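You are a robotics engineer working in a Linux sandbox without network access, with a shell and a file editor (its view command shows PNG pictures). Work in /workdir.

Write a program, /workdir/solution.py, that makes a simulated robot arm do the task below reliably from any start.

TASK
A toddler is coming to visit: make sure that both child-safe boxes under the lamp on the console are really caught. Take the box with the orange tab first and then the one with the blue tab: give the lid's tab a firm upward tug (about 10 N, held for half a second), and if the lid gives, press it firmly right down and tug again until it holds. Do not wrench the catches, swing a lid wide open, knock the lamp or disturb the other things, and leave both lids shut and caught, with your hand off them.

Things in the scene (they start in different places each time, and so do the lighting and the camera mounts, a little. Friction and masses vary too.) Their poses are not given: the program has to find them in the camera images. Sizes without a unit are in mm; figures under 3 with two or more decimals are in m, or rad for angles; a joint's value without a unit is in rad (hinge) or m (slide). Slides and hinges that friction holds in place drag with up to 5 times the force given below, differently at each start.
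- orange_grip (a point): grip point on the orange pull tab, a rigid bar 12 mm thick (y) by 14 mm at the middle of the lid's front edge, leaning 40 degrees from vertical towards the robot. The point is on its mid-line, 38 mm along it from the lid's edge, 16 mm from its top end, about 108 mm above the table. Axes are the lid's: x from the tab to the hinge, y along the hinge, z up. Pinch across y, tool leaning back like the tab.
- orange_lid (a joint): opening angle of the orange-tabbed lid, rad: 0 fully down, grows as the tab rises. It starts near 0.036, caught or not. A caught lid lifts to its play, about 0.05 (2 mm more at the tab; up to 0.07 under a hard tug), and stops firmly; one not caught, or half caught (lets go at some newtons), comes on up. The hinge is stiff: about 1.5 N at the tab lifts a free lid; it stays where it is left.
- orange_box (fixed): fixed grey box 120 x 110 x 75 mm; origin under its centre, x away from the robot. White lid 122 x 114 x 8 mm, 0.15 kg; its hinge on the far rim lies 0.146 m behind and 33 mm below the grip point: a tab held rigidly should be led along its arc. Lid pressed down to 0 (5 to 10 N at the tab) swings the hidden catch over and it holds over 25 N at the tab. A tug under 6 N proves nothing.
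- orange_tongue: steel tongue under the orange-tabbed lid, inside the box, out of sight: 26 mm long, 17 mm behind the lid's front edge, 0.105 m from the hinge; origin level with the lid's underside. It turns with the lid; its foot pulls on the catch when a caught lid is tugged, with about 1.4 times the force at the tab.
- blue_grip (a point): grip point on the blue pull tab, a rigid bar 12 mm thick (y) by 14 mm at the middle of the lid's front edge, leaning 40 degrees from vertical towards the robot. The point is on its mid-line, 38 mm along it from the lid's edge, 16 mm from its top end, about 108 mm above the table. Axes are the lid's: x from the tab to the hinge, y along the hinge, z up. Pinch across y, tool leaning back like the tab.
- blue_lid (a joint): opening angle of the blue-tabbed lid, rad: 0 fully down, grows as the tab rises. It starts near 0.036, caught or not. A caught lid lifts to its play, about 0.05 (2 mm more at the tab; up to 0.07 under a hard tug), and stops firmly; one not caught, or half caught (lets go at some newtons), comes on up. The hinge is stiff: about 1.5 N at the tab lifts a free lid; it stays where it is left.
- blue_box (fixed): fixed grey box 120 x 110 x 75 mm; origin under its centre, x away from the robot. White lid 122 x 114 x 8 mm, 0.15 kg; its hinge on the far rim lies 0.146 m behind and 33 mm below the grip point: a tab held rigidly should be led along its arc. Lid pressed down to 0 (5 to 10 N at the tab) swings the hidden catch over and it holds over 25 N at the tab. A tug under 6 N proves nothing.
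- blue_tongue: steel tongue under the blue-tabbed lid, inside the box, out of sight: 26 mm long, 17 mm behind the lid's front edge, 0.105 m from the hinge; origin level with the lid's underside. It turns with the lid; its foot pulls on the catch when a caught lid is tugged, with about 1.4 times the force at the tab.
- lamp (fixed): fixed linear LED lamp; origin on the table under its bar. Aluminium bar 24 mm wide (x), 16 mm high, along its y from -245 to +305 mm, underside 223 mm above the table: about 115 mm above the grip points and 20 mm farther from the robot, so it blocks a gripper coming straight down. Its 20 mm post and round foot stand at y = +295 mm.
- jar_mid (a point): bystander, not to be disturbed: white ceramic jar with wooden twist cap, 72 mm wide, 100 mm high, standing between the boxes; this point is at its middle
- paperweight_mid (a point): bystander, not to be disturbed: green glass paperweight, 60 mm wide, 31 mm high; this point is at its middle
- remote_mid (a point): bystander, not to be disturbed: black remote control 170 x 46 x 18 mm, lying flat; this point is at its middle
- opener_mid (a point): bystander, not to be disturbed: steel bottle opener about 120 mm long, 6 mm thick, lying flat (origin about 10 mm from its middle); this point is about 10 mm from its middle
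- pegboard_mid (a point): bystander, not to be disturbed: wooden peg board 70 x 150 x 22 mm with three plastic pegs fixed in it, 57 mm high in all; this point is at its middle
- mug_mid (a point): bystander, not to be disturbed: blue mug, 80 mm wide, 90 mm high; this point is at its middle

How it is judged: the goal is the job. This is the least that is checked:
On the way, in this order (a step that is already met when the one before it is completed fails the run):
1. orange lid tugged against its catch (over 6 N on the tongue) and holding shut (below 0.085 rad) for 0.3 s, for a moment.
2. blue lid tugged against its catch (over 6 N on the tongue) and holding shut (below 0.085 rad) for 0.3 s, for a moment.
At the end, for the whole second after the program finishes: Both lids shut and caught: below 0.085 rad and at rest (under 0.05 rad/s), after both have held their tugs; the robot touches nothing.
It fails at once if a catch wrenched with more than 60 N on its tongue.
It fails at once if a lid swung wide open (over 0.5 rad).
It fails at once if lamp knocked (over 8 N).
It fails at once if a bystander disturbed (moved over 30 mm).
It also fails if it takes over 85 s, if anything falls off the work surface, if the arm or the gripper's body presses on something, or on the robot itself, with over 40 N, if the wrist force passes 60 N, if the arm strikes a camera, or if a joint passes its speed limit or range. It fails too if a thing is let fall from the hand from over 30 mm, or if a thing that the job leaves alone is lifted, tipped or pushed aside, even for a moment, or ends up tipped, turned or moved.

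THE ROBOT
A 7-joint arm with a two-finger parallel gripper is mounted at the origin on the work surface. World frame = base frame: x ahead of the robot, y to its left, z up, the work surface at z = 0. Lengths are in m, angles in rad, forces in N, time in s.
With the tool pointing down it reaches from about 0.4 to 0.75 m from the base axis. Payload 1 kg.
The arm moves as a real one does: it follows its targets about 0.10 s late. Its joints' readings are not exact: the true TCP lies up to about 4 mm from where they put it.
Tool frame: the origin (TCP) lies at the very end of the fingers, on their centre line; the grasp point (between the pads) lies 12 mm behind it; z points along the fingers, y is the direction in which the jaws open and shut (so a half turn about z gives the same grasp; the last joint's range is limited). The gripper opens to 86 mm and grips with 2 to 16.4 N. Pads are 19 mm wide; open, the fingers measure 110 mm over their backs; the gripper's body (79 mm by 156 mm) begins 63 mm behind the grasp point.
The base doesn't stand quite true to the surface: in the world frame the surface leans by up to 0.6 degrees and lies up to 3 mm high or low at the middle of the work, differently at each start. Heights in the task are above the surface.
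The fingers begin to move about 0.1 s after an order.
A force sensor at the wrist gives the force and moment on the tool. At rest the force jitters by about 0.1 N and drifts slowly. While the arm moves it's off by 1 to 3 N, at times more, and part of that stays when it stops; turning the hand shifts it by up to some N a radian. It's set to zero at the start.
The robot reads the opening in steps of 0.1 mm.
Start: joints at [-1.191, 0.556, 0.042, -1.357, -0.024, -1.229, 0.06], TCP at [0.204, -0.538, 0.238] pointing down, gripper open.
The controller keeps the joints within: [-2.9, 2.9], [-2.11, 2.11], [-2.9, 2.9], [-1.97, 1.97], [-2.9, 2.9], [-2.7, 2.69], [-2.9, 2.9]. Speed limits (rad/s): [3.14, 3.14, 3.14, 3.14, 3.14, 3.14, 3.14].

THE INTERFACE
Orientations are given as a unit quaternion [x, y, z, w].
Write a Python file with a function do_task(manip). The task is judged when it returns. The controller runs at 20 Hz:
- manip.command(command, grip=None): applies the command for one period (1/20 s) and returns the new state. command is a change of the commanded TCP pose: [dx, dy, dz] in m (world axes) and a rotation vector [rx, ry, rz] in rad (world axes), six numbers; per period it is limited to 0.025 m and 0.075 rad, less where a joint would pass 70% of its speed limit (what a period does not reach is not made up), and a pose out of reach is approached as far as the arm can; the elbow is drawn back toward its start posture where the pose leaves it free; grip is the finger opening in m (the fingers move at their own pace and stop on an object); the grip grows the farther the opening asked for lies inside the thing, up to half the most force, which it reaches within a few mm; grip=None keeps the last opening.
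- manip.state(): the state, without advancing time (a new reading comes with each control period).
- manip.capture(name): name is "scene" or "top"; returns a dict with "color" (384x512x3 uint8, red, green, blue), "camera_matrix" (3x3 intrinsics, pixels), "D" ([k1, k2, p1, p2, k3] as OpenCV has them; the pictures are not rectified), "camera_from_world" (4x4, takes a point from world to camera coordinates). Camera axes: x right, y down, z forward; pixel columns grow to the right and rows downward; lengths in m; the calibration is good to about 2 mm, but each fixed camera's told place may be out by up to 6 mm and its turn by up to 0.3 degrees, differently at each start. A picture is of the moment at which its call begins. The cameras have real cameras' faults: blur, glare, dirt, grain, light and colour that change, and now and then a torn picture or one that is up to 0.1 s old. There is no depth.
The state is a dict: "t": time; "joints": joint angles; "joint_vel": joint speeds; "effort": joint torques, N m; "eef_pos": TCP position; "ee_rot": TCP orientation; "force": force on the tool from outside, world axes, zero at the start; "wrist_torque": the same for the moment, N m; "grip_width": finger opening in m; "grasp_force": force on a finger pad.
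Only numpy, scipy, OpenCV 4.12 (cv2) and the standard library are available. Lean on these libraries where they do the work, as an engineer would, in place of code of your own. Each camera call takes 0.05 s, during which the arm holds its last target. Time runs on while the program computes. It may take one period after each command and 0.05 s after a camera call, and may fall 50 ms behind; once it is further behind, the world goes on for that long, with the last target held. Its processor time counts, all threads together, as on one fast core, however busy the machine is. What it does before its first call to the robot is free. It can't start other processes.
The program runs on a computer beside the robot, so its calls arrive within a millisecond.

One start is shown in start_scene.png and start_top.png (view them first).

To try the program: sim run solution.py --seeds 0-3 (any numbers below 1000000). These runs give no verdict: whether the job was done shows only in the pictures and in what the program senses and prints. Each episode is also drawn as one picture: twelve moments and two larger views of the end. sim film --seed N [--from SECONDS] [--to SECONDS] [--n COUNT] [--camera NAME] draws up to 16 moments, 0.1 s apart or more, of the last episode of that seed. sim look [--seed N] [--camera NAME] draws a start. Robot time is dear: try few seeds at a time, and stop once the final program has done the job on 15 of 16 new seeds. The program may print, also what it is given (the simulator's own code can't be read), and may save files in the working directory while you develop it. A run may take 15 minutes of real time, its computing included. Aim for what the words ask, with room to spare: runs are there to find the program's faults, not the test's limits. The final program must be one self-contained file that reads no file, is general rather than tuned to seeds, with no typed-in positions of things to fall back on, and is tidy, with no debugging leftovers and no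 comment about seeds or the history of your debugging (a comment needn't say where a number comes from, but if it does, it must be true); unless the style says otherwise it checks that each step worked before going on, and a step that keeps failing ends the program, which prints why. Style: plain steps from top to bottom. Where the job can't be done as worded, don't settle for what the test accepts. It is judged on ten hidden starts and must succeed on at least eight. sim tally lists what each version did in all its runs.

View /workdir/start_scene.png

View /workdir/start_top.png

```bash
cd /workdir; ls -la; sim --help; sim run --help; sim look --help; sim film --help; nproc; python3 -c "import numpy, scipy, cv2; print(numpy.__version__, scipy.__version__, cv2.__version__)"; python3 -c "import matplotlib"
```

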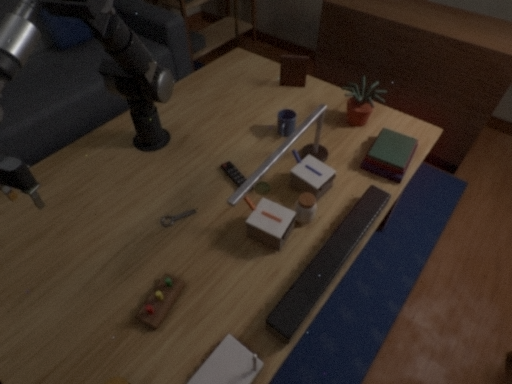

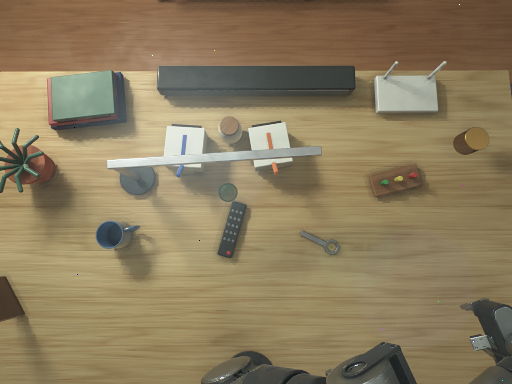

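```text
total 516
drwxr-xr-x  3 agent agent   4096 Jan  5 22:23 .
drwxr-xr-x 23 root  root    4096 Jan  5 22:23 ..
drwxr-xr-x  2 agent agent   4096 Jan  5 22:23 pics
-rw-r--r--  1 agent agent 275826 Jan  1  1970 start_scene.png
-rw-r--r--  1 agent agent 234395 Jan  1  1970 start_top.png
usage: sim [-h] {run,look,film,tally} ...

positional arguments:
  {run,look,film,tally}

options:
  -h, --help            show this help message and exit
usage: sim run [-h] [--seeds SEEDS] [--film] program

positional arguments:
  program

options:
  -h, --help     show this help message and exit
  --seeds SEEDS
  --film
usage: sim look [-h] [--seed SEED] [--camera CAMERA]

options:
  -h, --help       show this help message and exit
  --seed SEED
  --camera CAMERA
usage: sim film [-h] [--seed SEED] [--from START] [--to STOP] [--n N]
                [--camera CAMERA]

options:
  -h, --help       show this help message and exit
  --seed SEED
  --from START
  --to STOP
  --n N
  --camera CAMERA
4
2.3.5 1.16.1 4.12.0
Traceback (most recent call last):
  File "<string>", line 1, in <module>
    import matplotlib
ModuleNotFoundError: No module named 'matplotlib'
```

```bash
cd /workdir; mkdir -p data; cat > grab.py <<'E'
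import numpy as np, pickle, time, os
def do_task(manip):
    d={'state':manip.state()}
    for n in ('scene','top'):
        d[n]=[manip.capture(n) for _ in range(5)]
    k=len(os.listdir('data'))
    pickle.dump(d,open('data/%d.pkl'%time.time_ns(),'wb'))
    np.set_printoptions(precision=4,suppress=True)
    print(d['state'])
    for n in ('scene','top'):
        c=d[n][0]; print(c['camera_matrix'],c['D'],np.linalg.inv(c['camera_from_world']))
E
time sim run grab.py --seeds 0-1; ls data pics
```

```text
seed 0: ran (1.8 s)
  peaks (forces smoothed over 0.04 s; joint_speed as a share of its limit): {'wrist_N': 0.9, 'joint_speed': 0.01}
  printed:
    {'t': 0.0, 'joints': array([-1.1913,  0.5665,  0.0438, -1.3583, -0.0214, -1.2295,  0.0603]), 'joint_vel': array([-0.0038,  0.0111,  0.0011, -0.0056,  0.0024,  0.0041, -0.0001]), 'effort': array([ -0.1059, -29.6215,  -1.76  ,  12.4711,  -0.6312,  -0.0109,
             0.0133]), 'eef_pos': array([ 0.2051, -0.5361,  0.2317]), 'ee_rot': array([ 0.8233, -0.5676, -0.0043, -0.0046]), 'force': array([0., 0., 0.]), 'wrist_torque': array([-0.0037, -0.0024, -0.0056]), 'grasp_force': 0.0, 'grip_width': 0.085492}
    [[343.84   0.   256.3 ]
     [  0.   343.68 191.82]
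     [  0.     0.     1.  ]] [-0.028   0.0185  0.      0.      0.    ] [[ 0.7896  0.4723 -0.3917  1.0486]
     [ 0.6136 -0.6034  0.5093 -0.6037]
     [ 0.0042 -0.6425 -0.7663  0.9729]
     [ 0.      0.      0.      1.    ]]
    [[391.672   0.    253.028]
     [  0.    391.672 173.652]
     [  0.      0.      1.   ]] [0. 0. 0. 0. 0.] [[-0.0073 -0.9846  0.1746  0.4095]
     [-1.      0.0079  0.0025 -0.0331]
     [-0.0038 -0.1746 -0.9846  1.2167]
     [ 0.      0.      0.      1.    ]]
seed 1: ran (1.8 s)
  peaks (forces smoothed over 0.04 s; joint_speed as a share of its limit): {'wrist_N': 1.52, 'joint_speed': 0.01}
  printed:
    {'t': 0.0, 'joints': array([-1.1916,  0.5669,  0.0437, -1.3664, -0.0213, -1.2294,  0.0603]), 'joint_vel': array([-0.0019,  0.0107,  0.0026, -0.0073,  0.0021,  0.0012,  0.0005]), 'effort': array([  0.2076, -29.6219,  -1.6548,   8.99  ,  -0.598 ,  -0.088 ,
             0.0132]), 'eef_pos': array([ 0.2036, -0.5329,  0.2289]), 'ee_rot': array([ 0.8232, -0.5677, -0.0079, -0.0068]), 'force': array([0., 0., 0.]), 'wrist_torque': array([ 0.0056, -0.0127,  0.0038]), 'grasp_force': 0.0, 'grip_width': 0.085492}
    [[343.84   0.   256.3 ]
     [  0.   343.68 191.82]
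     [  0.     0.     1.  ]] [-0.028   0.0185  0.      0.      0.    ] [[ 0.7993  0.4463 -0.4024  1.059 ]
     [ 0.6009 -0.5938  0.5351 -0.6192]
     [-0.0002 -0.6695 -0.7428  0.9316]
     [ 0.      0.      0.      1.    ]]
    [[391.672   0.    253.028]
     [  0.    391.672 173.652]
     [  0.      0.      1.   ]] [0. 0. 0. 0. 0.] [[-0.0199 -0.9844  0.1749  0.4021]
     [-0.9998  0.0202  0.0002 -0.0151]
     [-0.0037 -0.1749 -0.9846  1.2366]
     [ 0.      0.      0.      1.    ]]
2 run
data:
1799187827500996160.pkl
1799187827664734628.pkl

pics:

real	0m3.498s
user	0m0.018s
sys	0m0.007s
```

```bash
cd /workdir; sim run grab.py --seeds 2-15 >/dev/null; cat > view.py <<'E'
import numpy as np, pickle, glob, cv2
fs=sorted(glob.glob('data/*.pkl'))
for n in ('top','scene'):
    T=[]
    for f in fs[:16]:
        d=pickle.load(open(f,'rb')); c=d[n][0]
        im=np.median([x['color'] for x in d[n]],0).astype(np.uint8)
        p=c['camera_matrix']@(c['camera_from_world']@[.68,.03,.08,1])[:3]; p=(p[:2]/p[2]).astype(int)
        T.append(cv2.resize(im[p[1]-85:p[1]+85,p[0]-130:p[0]+130,::-1],None,fx=2,fy=2,interpolation=cv2.INTER_CUBIC))
    cv2.imwrite('m_%s.png'%n,np.vstack([np.hstack(T[i:i+4]) for i in range(0,16,4)]))
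E
python3 view.py; ls data | wc -l; ls pics
```

View /workdir/m_top.png

View /workdir/m_scene.png

```text
16
```

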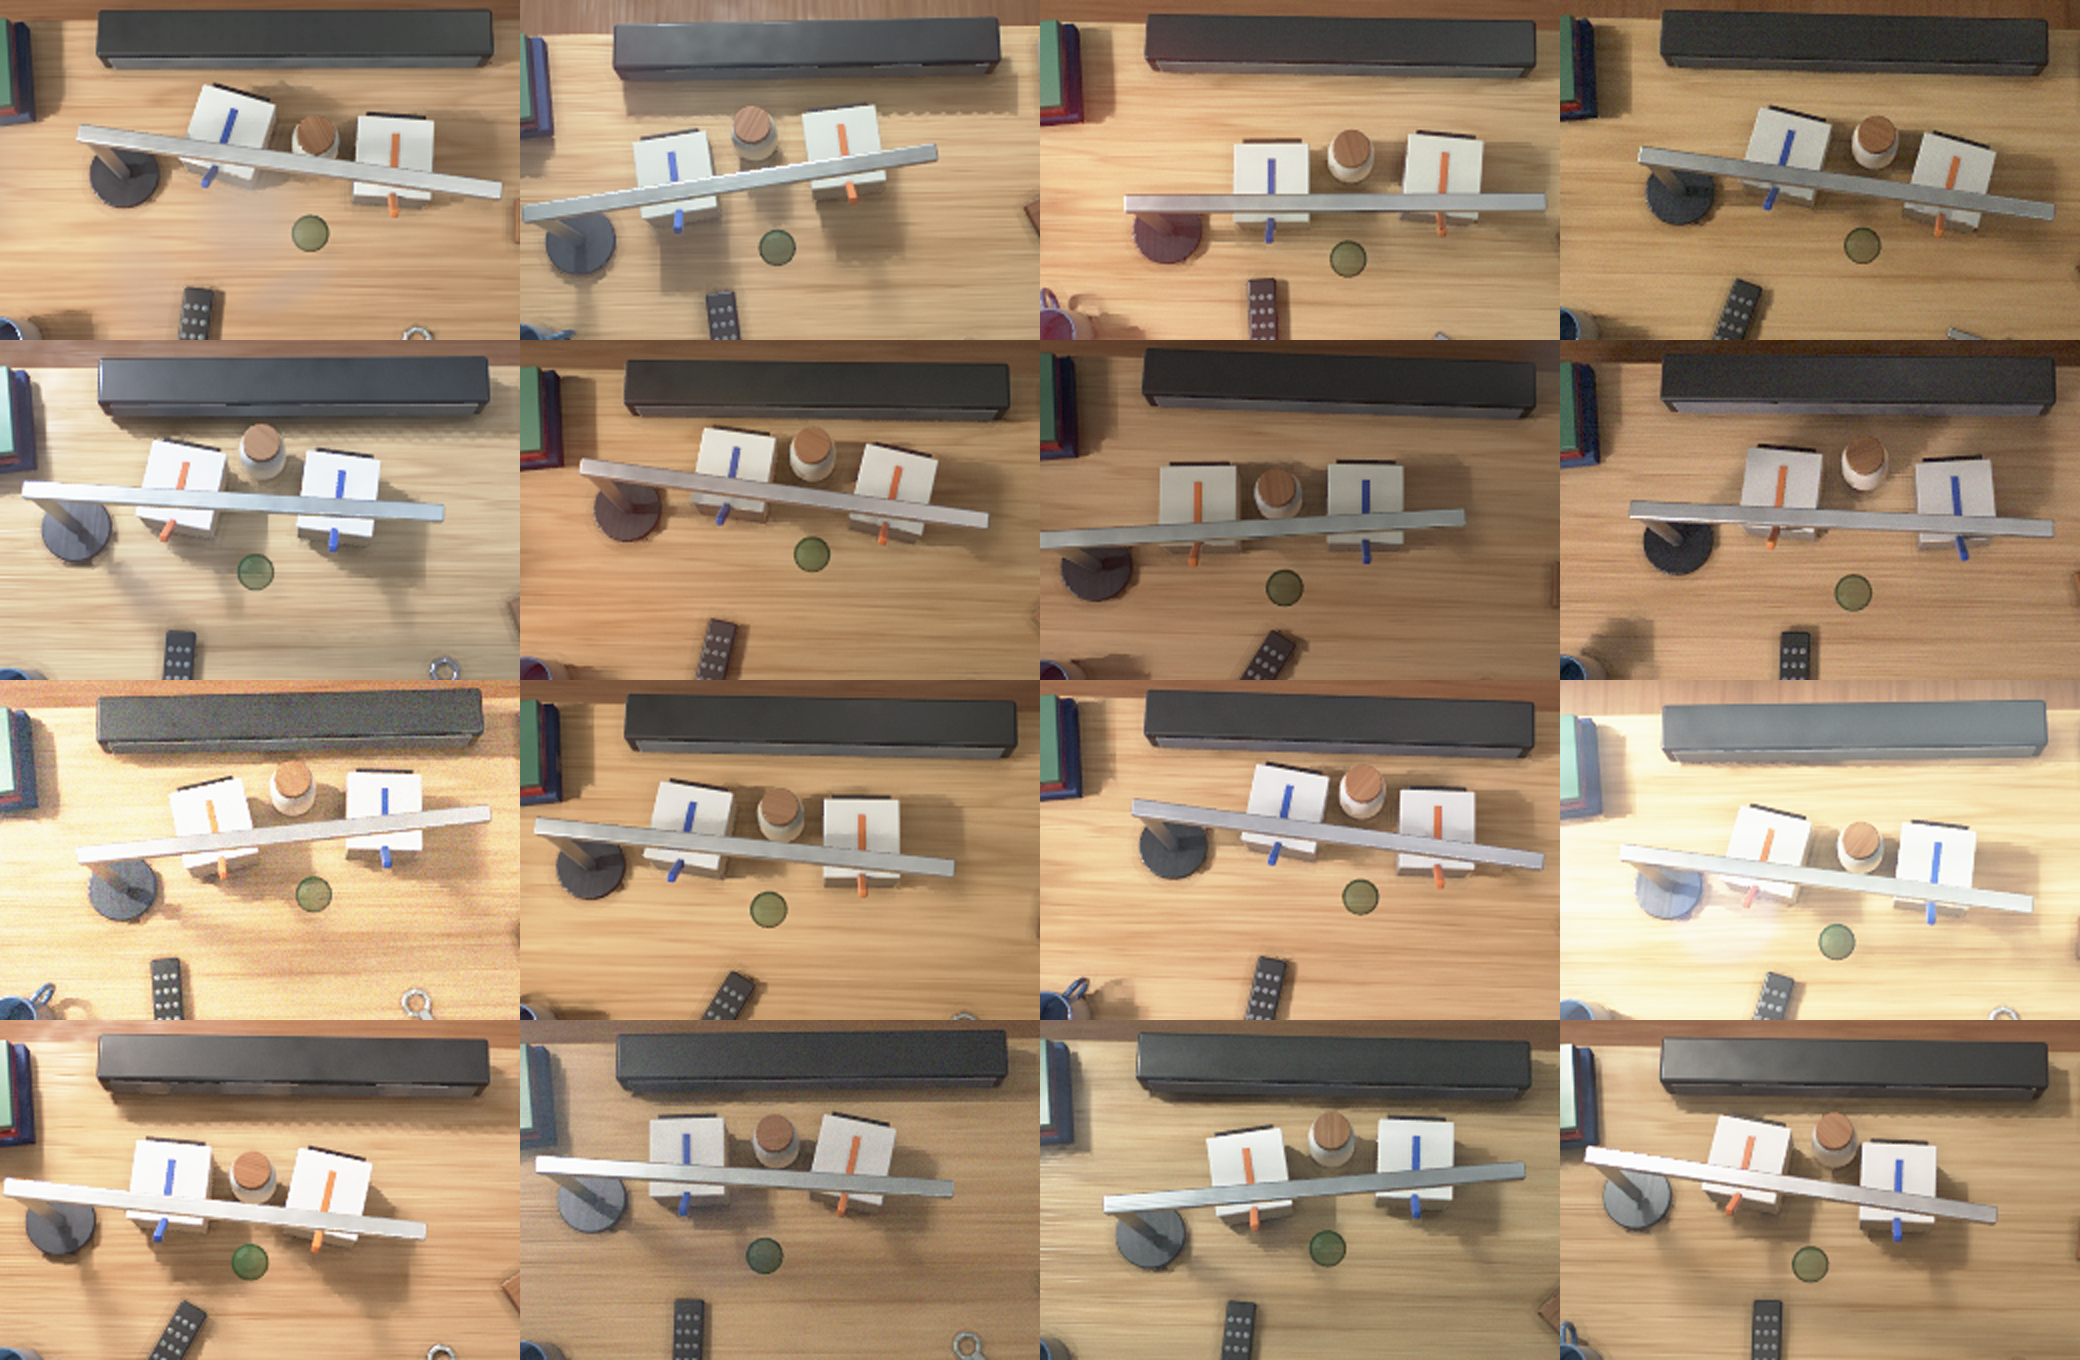

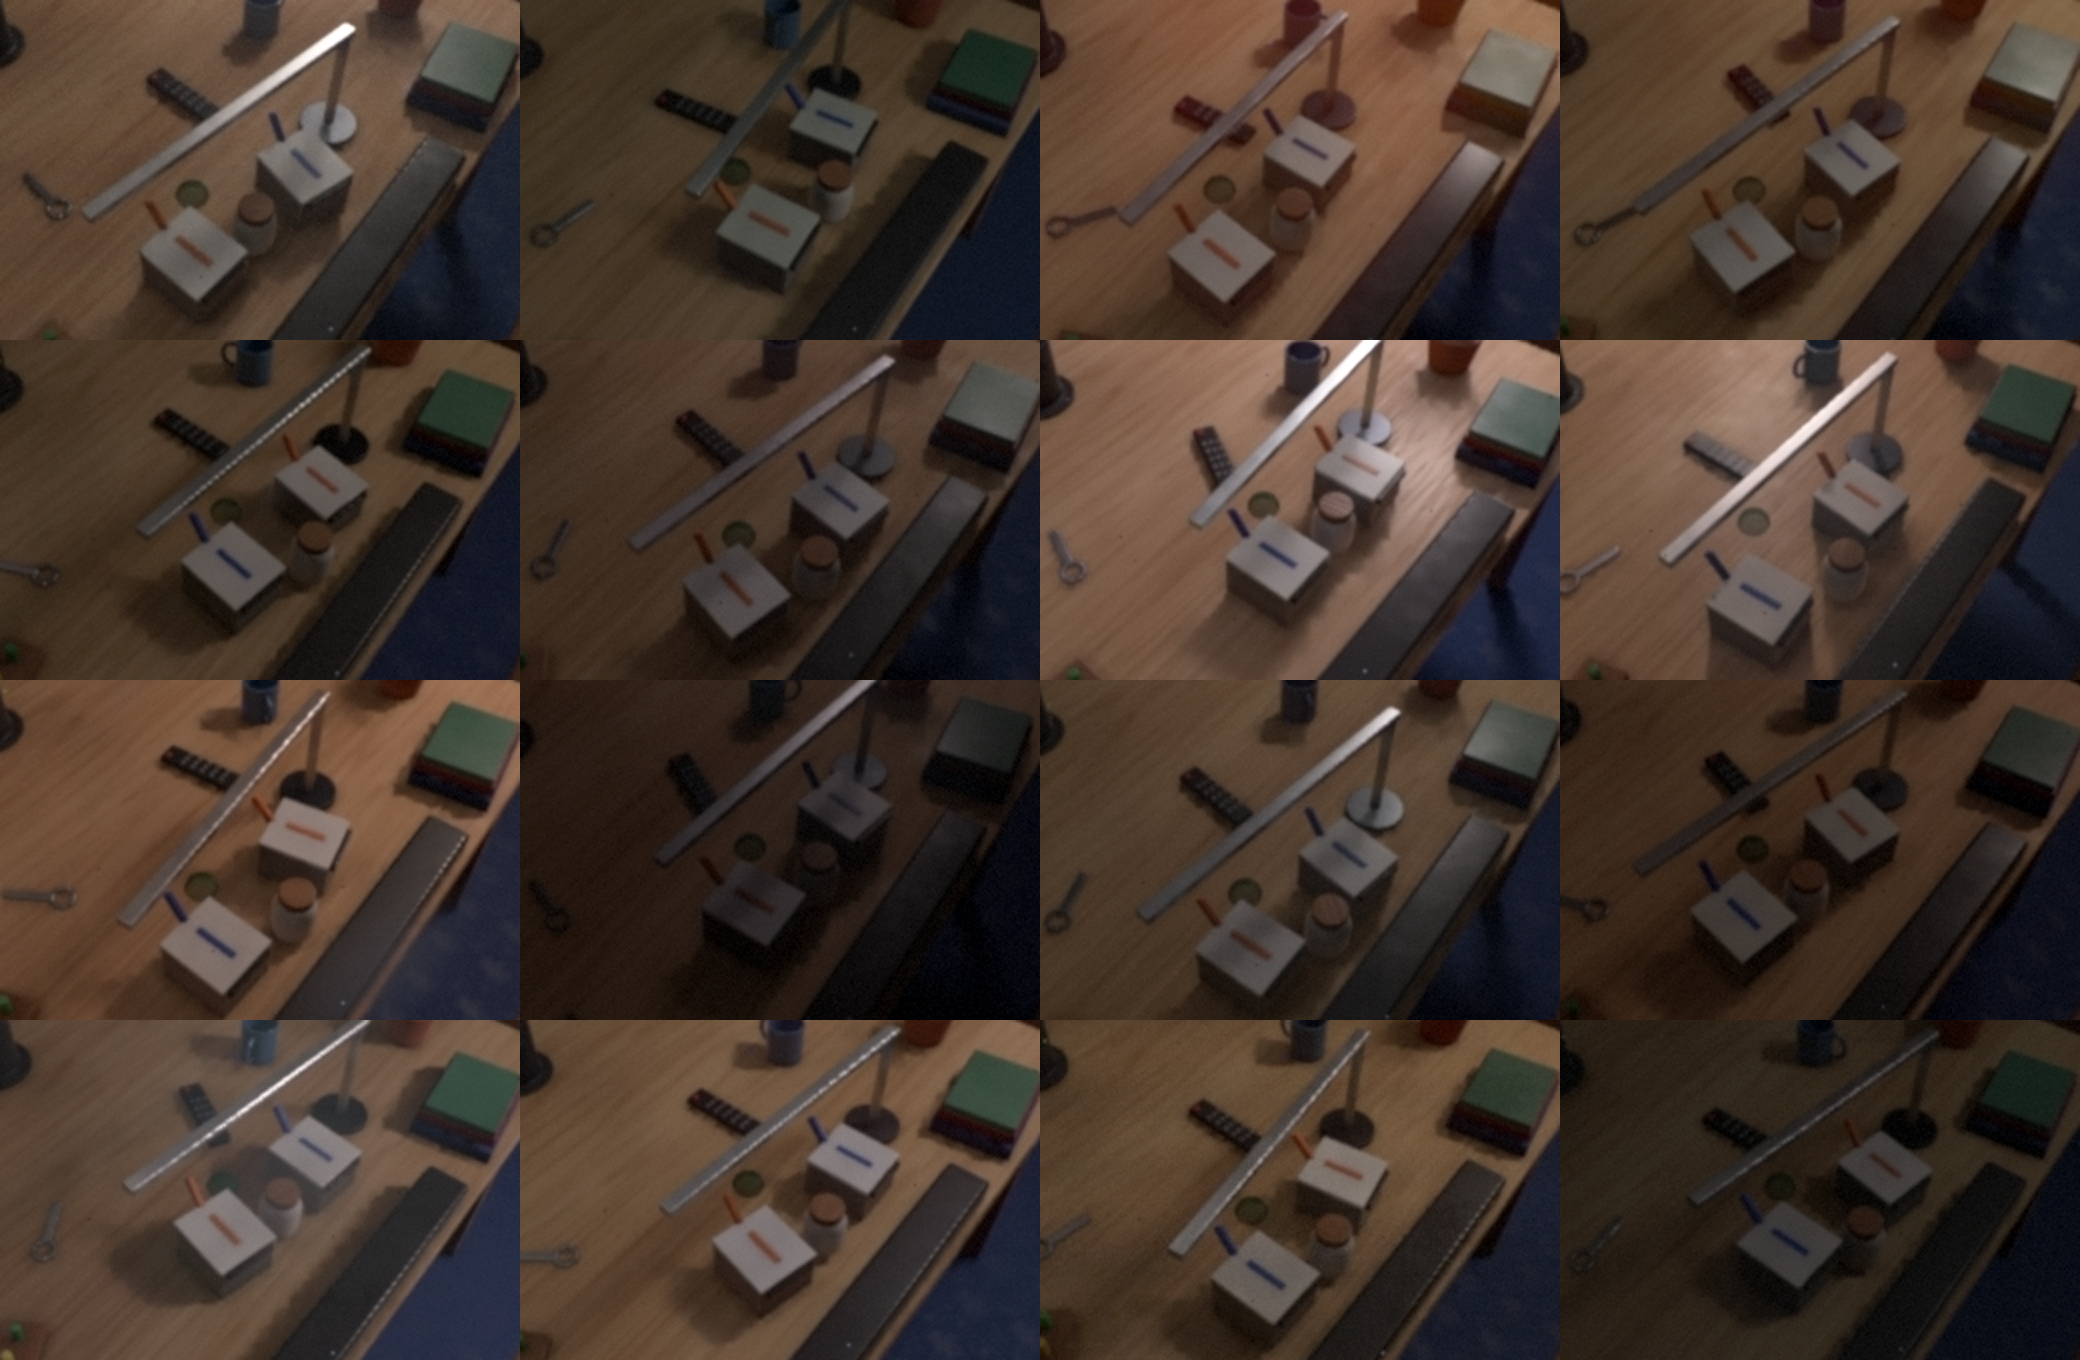

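```bash
cd /workdir; cat > rect.py <<'E'
import numpy as np, pickle, glob, cv2
fs=sorted(glob.glob('data/*.pkl'))
def proj(c,P):
    T=c['camera_from_world']
    return cv2.projectPoints(P.reshape(-1,3),cv2.Rodrigues(T[:3,:3])[0],T[:3,3],c['camera_matrix'],np.array(c['D']))[0].reshape(P.shape[:-1]+(2,)).astype(np.float32)
rows=[]
for k in (2,14,11):
    d=pickle.load(open(fs[k],'rb')); r=[]
    for n in ('top','scene'):
        im=np.mean([x['color'] for x in d[n]],0).astype(np.float32)
        X,Y=np.meshgrid(np.arange(.80,.55,-.0005),np.arange(.22,-.26,-.0005),indexing='ij')
        o=cv2.remap(im,proj(d[n][0],np.stack([X,Y,X*0+.085],-1)),None,cv2.INTER_CUBIC)
        r.append(np.clip(o/o.max()*255,0,255).astype(np.uint8)[...,::-1])
    rows.append(np.hstack(r))
cv2.imwrite('r.png',np.vstack(rows))
E
python3 rect.py
```

View /workdir/r.png

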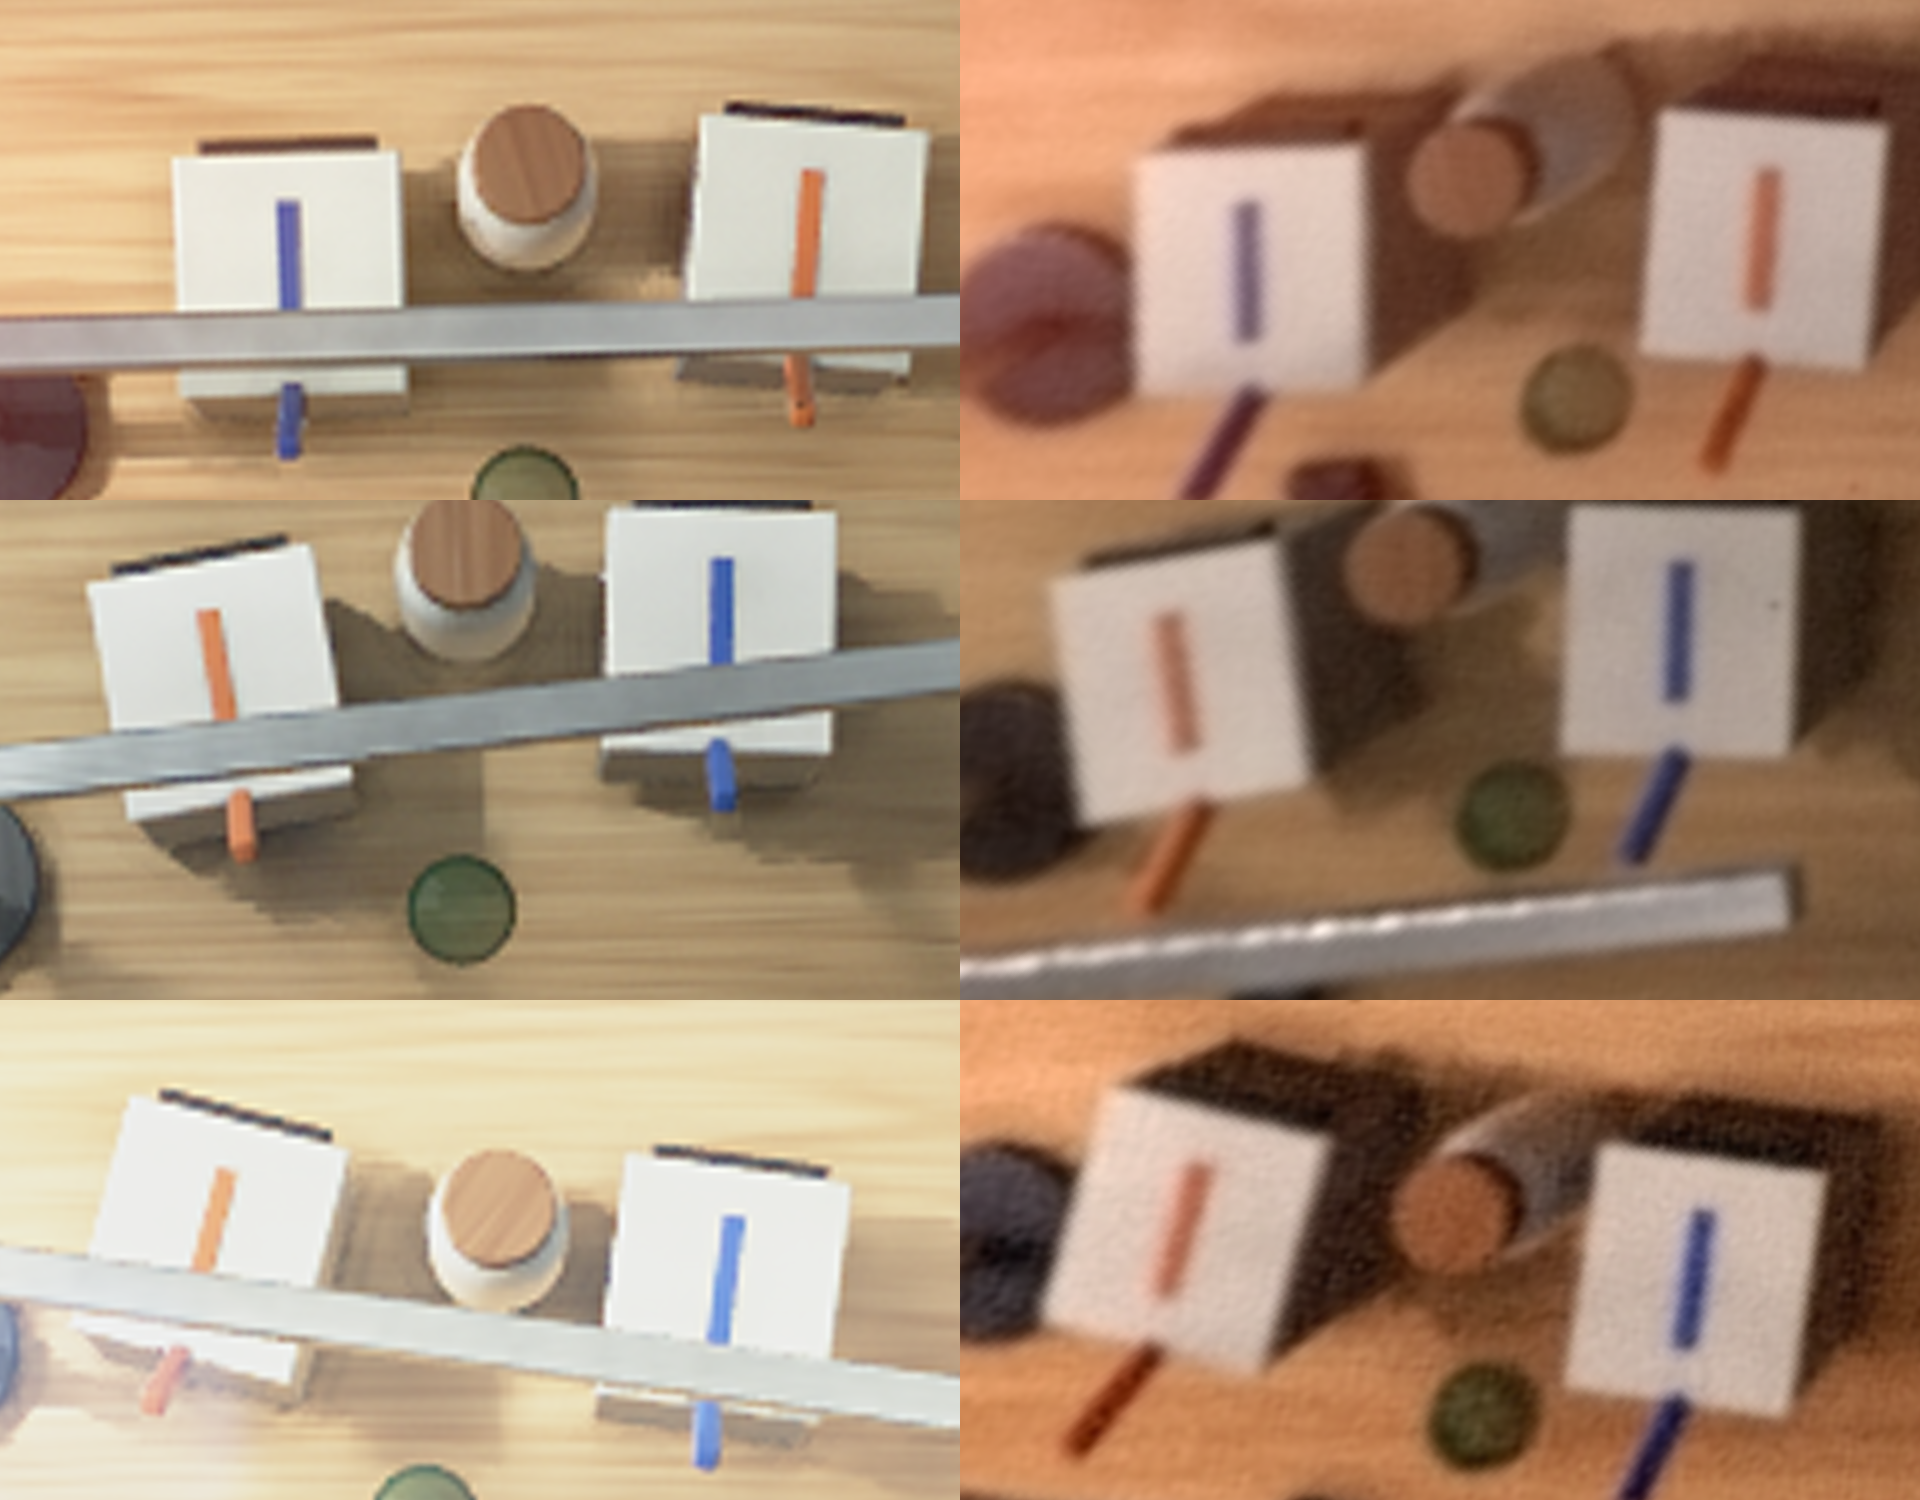

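```bash
cd /workdir; cat > vis.py <<'E'
import cv2
import numpy as np
from scipy import ndimage, optimize
from scipy.spatial.transform import Rotation

class Failure(Exception):
    pass

LID_SIZE = np.array([0.122, 0.114])
STRIPE_SIZE = np.array([0.070, 0.012])      # coloured stripe in the middle of a lid
LID_TOP = 0.085
CELL = 0.002
MAP_X = np.arange(0.35, 0.95, CELL)
MAP_Y = np.arange(-0.50, 0.50, CELL)
YAWS = np.radians(np.arange(-36, 37, 6))


def turn(yaw):
    return Rotation.from_euler("z", yaw).as_matrix()[:2, :2]


def lid_plane_view(manip, camera):
    """The camera's picture redrawn on the plane of the lids, and the camera's place."""
    shots = [manip.capture(camera) for _ in range(5)]
    picture = np.median([s["color"] for s in shots], axis=0).astype(np.float32)
    shot = shots[0]
    pose = np.asarray(shot["camera_from_world"])
    world_from_cell = np.array([[0, CELL, MAP_X[0]], [CELL, 0, MAP_Y[0]], [0, 0, LID_TOP], [0, 0, 1]])
    maps = cv2.initUndistortRectifyMap(
        np.asarray(shot["camera_matrix"]), np.asarray(shot["D"]), np.linalg.inv(pose[:3] @ world_from_cell),
        np.eye(3), (len(MAP_Y), len(MAP_X)), cv2.CV_32FC1)
    view = cv2.remap(picture, *maps, cv2.INTER_LINEAR, borderMode=cv2.BORDER_REPLICATE)
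    return view, np.linalg.inv(pose)[:3, 3]


def lid_scores(white):
    """Match, for every yaw and cell, with a white lid that has a darker stripe and surround."""
    span = np.arange(-36, 37) * CELL
    cells = np.stack(np.meshgrid(span, span, indexing="ij"), axis=-1)
    padded = np.pad(white, len(span) // 2, mode="edge")
    scores = []
    for yaw in YAWS:
        local = np.abs(cells @ turn(yaw))
        lid, stripe = (np.all(local < size / 2, axis=-1) for size in (LID_SIZE, STRIPE_SIZE))
        whole = cv2.matchTemplate(padded, np.float32(lid & ~stripe), cv2.TM_CCOEFF_NORMED)
        middle = cv2.matchTemplate(padded[16:-16, 26:-26], np.float32(~stripe)[16:-16, 26:-26], cv2.TM_CCOEFF_NORMED)
        scores.append((whole + middle) / 2)
    return np.array(scores)


def outline(size):
    """Points round a centred rectangle and their outward normals."""
    along = np.linspace(-0.9, 0.9, 20)
    points, normals = [], []
    for normal in np.array([[1, 0], [-1, 0], [0, 1], [0, -1]]):
        side = np.abs(normal[::-1])
        for s in np.linspace(-0.85, 0.85, int(size @ side / 0.004)):
            points.append((normal + s * side) * size / 2)
            normals.append(normal)
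    return np.array(points), np.array(normals)


def sample(image, pose, points):
    cells = (pose[:2] + points @ turn(pose[2]).T - [MAP_X[0], MAP_Y[0]]) / CELL
    return ndimage.map_coordinates(image, cells.T, order=1, mode="nearest")


def fit_edges(white, pose):
    """Refine a lid's (x, y, yaw) so that its rim and stripe lie on the picture's edges."""
    rim, rim_normals = outline(LID_SIZE)
    stripe, stripe_normals = outline(STRIPE_SIZE)
    points = np.vstack([rim, stripe])
    to_white = 0.003 * np.vstack([-rim_normals, stripe_normals])
    smooth = cv2.GaussianBlur(white, (0, 0), 0.8)
    level = np.median(sample(smooth, pose, 0.6 * rim))
    def cost(p):
        step = sample(smooth, p, points + to_white) - sample(smooth, p, points - to_white)
        return -np.mean(np.arcsinh(5 * step / level))
    simplex = pose + np.vstack([np.zeros(3), np.diag([0.003, 0.003, 0.04])])
    return optimize.minimize(cost, pose, method="Nelder-Mead",
                             options=dict(initial_simplex=simplex, xatol=2e-4, fatol=1e-3)).x


def find_lids(manip):
    views, eyes = zip(*(lid_plane_view(manip, c) for c in ("top", "scene")))
    whites = [v.min(axis=2) for v in views]
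    scores = [lid_scores(w) for w in whites]
    slack = 6
    joint = np.minimum(*(ndimage.maximum_filter(s.max(axis=0), slack + 1) for s in scores))
    lids = []
    for _ in range(3):
        row, col = np.unravel_index(joint.argmax(), joint.shape)
        match = joint[row, col]
        cv2.circle(joint, (int(col), int(row)), 50, -1, -1)
        r0, c0 = max(row - slack, 0), max(col - slack, 0)
        poses, warmth = [], []
        for view, white, score in zip(views, whites, scores):
            near = score[:, r0:row + slack + 1, c0:col + slack + 1]
            k, r, c = np.unravel_index(near.argmax(), near.shape)
            pose = fit_edges(white, np.array([MAP_X[r0 + r], MAP_Y[c0 + c], YAWS[k]]))
            poses.append(pose)
            redness = np.log((view[..., 0] + 5) / (view[..., 2] + 5))
            warmth.append(np.median(sample(redness, pose, outline(STRIPE_SIZE)[0] * [0.8, 0.3]))
                          - np.median(sample(redness, pose, outline(LID_SIZE)[0] * 0.75)))
        lids.append((match, poses, warmth))
    return lids, views
E
cat > tv.py <<'E'
import pickle,glob,time,sys
from vis import *
np.set_printoptions(precision=3,suppress=True)
class M:
    def __init__(s,d): s.d=d; s.i=0
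    def capture(s,n): s.i+=1; return s.d[n][s.i%5]
T=[]
for k,f in enumerate(sorted(glob.glob('data/*.pkl'))):
    t=time.process_time(); L,V=find_lids(M(pickle.load(open(f,'rb'))))
    print(k,'%.2fs'%(time.process_time()-t),'third %.2f'%L[2][0])
    for m,p,w in L[:2]:
        print('   %.2f'%m,p[0],((p[1]-p[0])*[1000,1000,57.3]).round(1),np.array(w))
        for v,q in zip(V,p):
            s=np.arange(.09,-.11,-.001); g=np.stack(np.meshgrid(s,s+.01,indexing='ij'),-1).reshape(-1,2)
            o=np.stack([sample(v[...,c],q,g) for c in (2,1,0)],-1).reshape(len(s),len(s),3); o=np.ascontiguousarray((o/o.max()*255).astype(np.uint8))
            cv2.rectangle(o,(100-57,90-61),(100+57,90+61),(0,255,0));cv2.rectangle(o,(94,55),(106,125),(0,255,0)); T.append(o)
T=T[-64:]
cv2.imwrite('r.png',np.vstack([np.hstack(T[i:i+8]) for i in range(0,64,8)]))
E
python3 tv.py
```

View /workdir/r.png

```text
0 0.25s third 0.26
   0.81 [ 0.74   0.082 -0.295] [-11.1   5.8  -1. ] [-0.804 -0.184]
   0.77 [ 0.699 -0.167 -0.076] [-10.2   3.   -0.8] [0.824 0.446]
1 0.23s third 0.29
   0.74 [ 0.716 -0.063  0.106] [  9.  -11.2  -0.9] [0.731 0.455]
   0.71 [0.678 0.193 0.143] [  8.4 -10.1  -1. ] [-0.585 -0.356]
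2 0.21s third 0.28
   0.84 [ 0.679 -0.183 -0.086] [1.6 1.1 0.3] [0.845 0.497]
   0.76 [0.663 0.075 0.03 ] [ 1.4  0.2 -0.4] [-0.481 -0.099]
3 0.22s third 0.30
   0.77 [ 0.673 -0.167 -0.26 ] [-5.7  2.1 -0.2] [0.919 0.554]
   0.76 [ 0.709  0.085 -0.232] [-7.5  3.6 -0.6] [-0.865 -0.164]
4 0.22s third 0.27
   0.72 [ 0.706 -0.086 -0.148] [ 3.8 -3.5 -0.2] [-0.728 -0.427]
   0.70 [ 0.723  0.151 -0.211] [ 0.8 -2.  -0.1] [0.611 0.411]
5 0.21s third 0.29
   0.80 [ 0.716 -0.141 -0.226] [ 0.   4.2 -0.3] [0.904 0.537]
   0.74 [ 0.745  0.104 -0.14 ] [-1.6  6.4 -0.5] [-0.579 -0.218]
6 0.20s third 0.28
   0.79 [ 0.695 -0.065  0.019] [ 8.6 -3.  -1.1] [-0.813 -0.299]
   0.62 [0.685 0.185 0.039] [ 8.9 -6.5  0.1] [0.889 0.175]
7 0.22s third 0.32
   0.81 [ 0.713  0.093 -0.093] [ 3.1  4.  -0.2] [0.934 0.275]
   0.81 [ 0.7   -0.17   0.057] [3.7 3.7 0.2] [-0.837 -0.317]
8 0.22s third 0.26
   0.77 [0.726 0.103 0.207] [-9.1  2.6 -1.1] [0.564 0.399]
   0.74 [ 0.737 -0.159 -0.055] [-7.5  1.4 -0. ] [-0.64  -0.403]
9 0.21s third 0.28
   0.76 [ 0.702 -0.088  0.   ] [-0.  4.  0.] [0.881 0.435]
   0.71 [ 0.716  0.173 -0.148] [-2.   5.9 -0.8] [-0.774 -0.132]
10 0.22s third 0.28
   0.78 [ 0.719 -0.173 -0.016] [4.6 5.2 0.9] [0.884 0.463]
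   0.77 [ 0.746  0.058 -0.16 ] [ 3.6  7.3 -0.4] [-0.812 -0.22 ]
11 0.21s third 0.27
   0.85 [ 0.656 -0.142 -0.128] [ 4.5 -5.3 -0.9] [-0.635 -0.555]
   0.75 [ 0.681  0.115 -0.254] [ 4.6 -7.1 -0.7] [0.542 0.464]
12 0.21s third 0.25
   0.86 [ 0.678 -0.068 -0.22 ] [ 5.1 -6.1  0.1] [0.821 0.363]
   0.81 [ 0.694  0.169 -0.095] [ 5.9 -8.  -0.1] [-0.578 -0.198]
13 0.22s third 0.24
   0.84 [ 0.729 -0.078 -0.223] [-4.1 -4.  -0.6] [0.817 0.475]
   0.72 [0.736 0.174 0.   ] [-4. -4. -0.] [-0.618 -0.257]
14 0.20s third 0.28
   0.79 [0.71  0.11  0.173] [-0.3  0.4 -0.8] [0.792 0.368]
   0.74 [ 0.735 -0.14  -0.023] [-0.3  0.1 -0.6] [-0.799 -0.38 ]
15 0.21s third 0.30
   0.77 [ 0.731  0.145 -0.187] [ 3.4 -4.2 -0.7] [0.608 0.418]
   0.77 [ 0.697 -0.086 -0.031] [ 4.5 -5.4 -0.7] [-0.809 -0.508]
```

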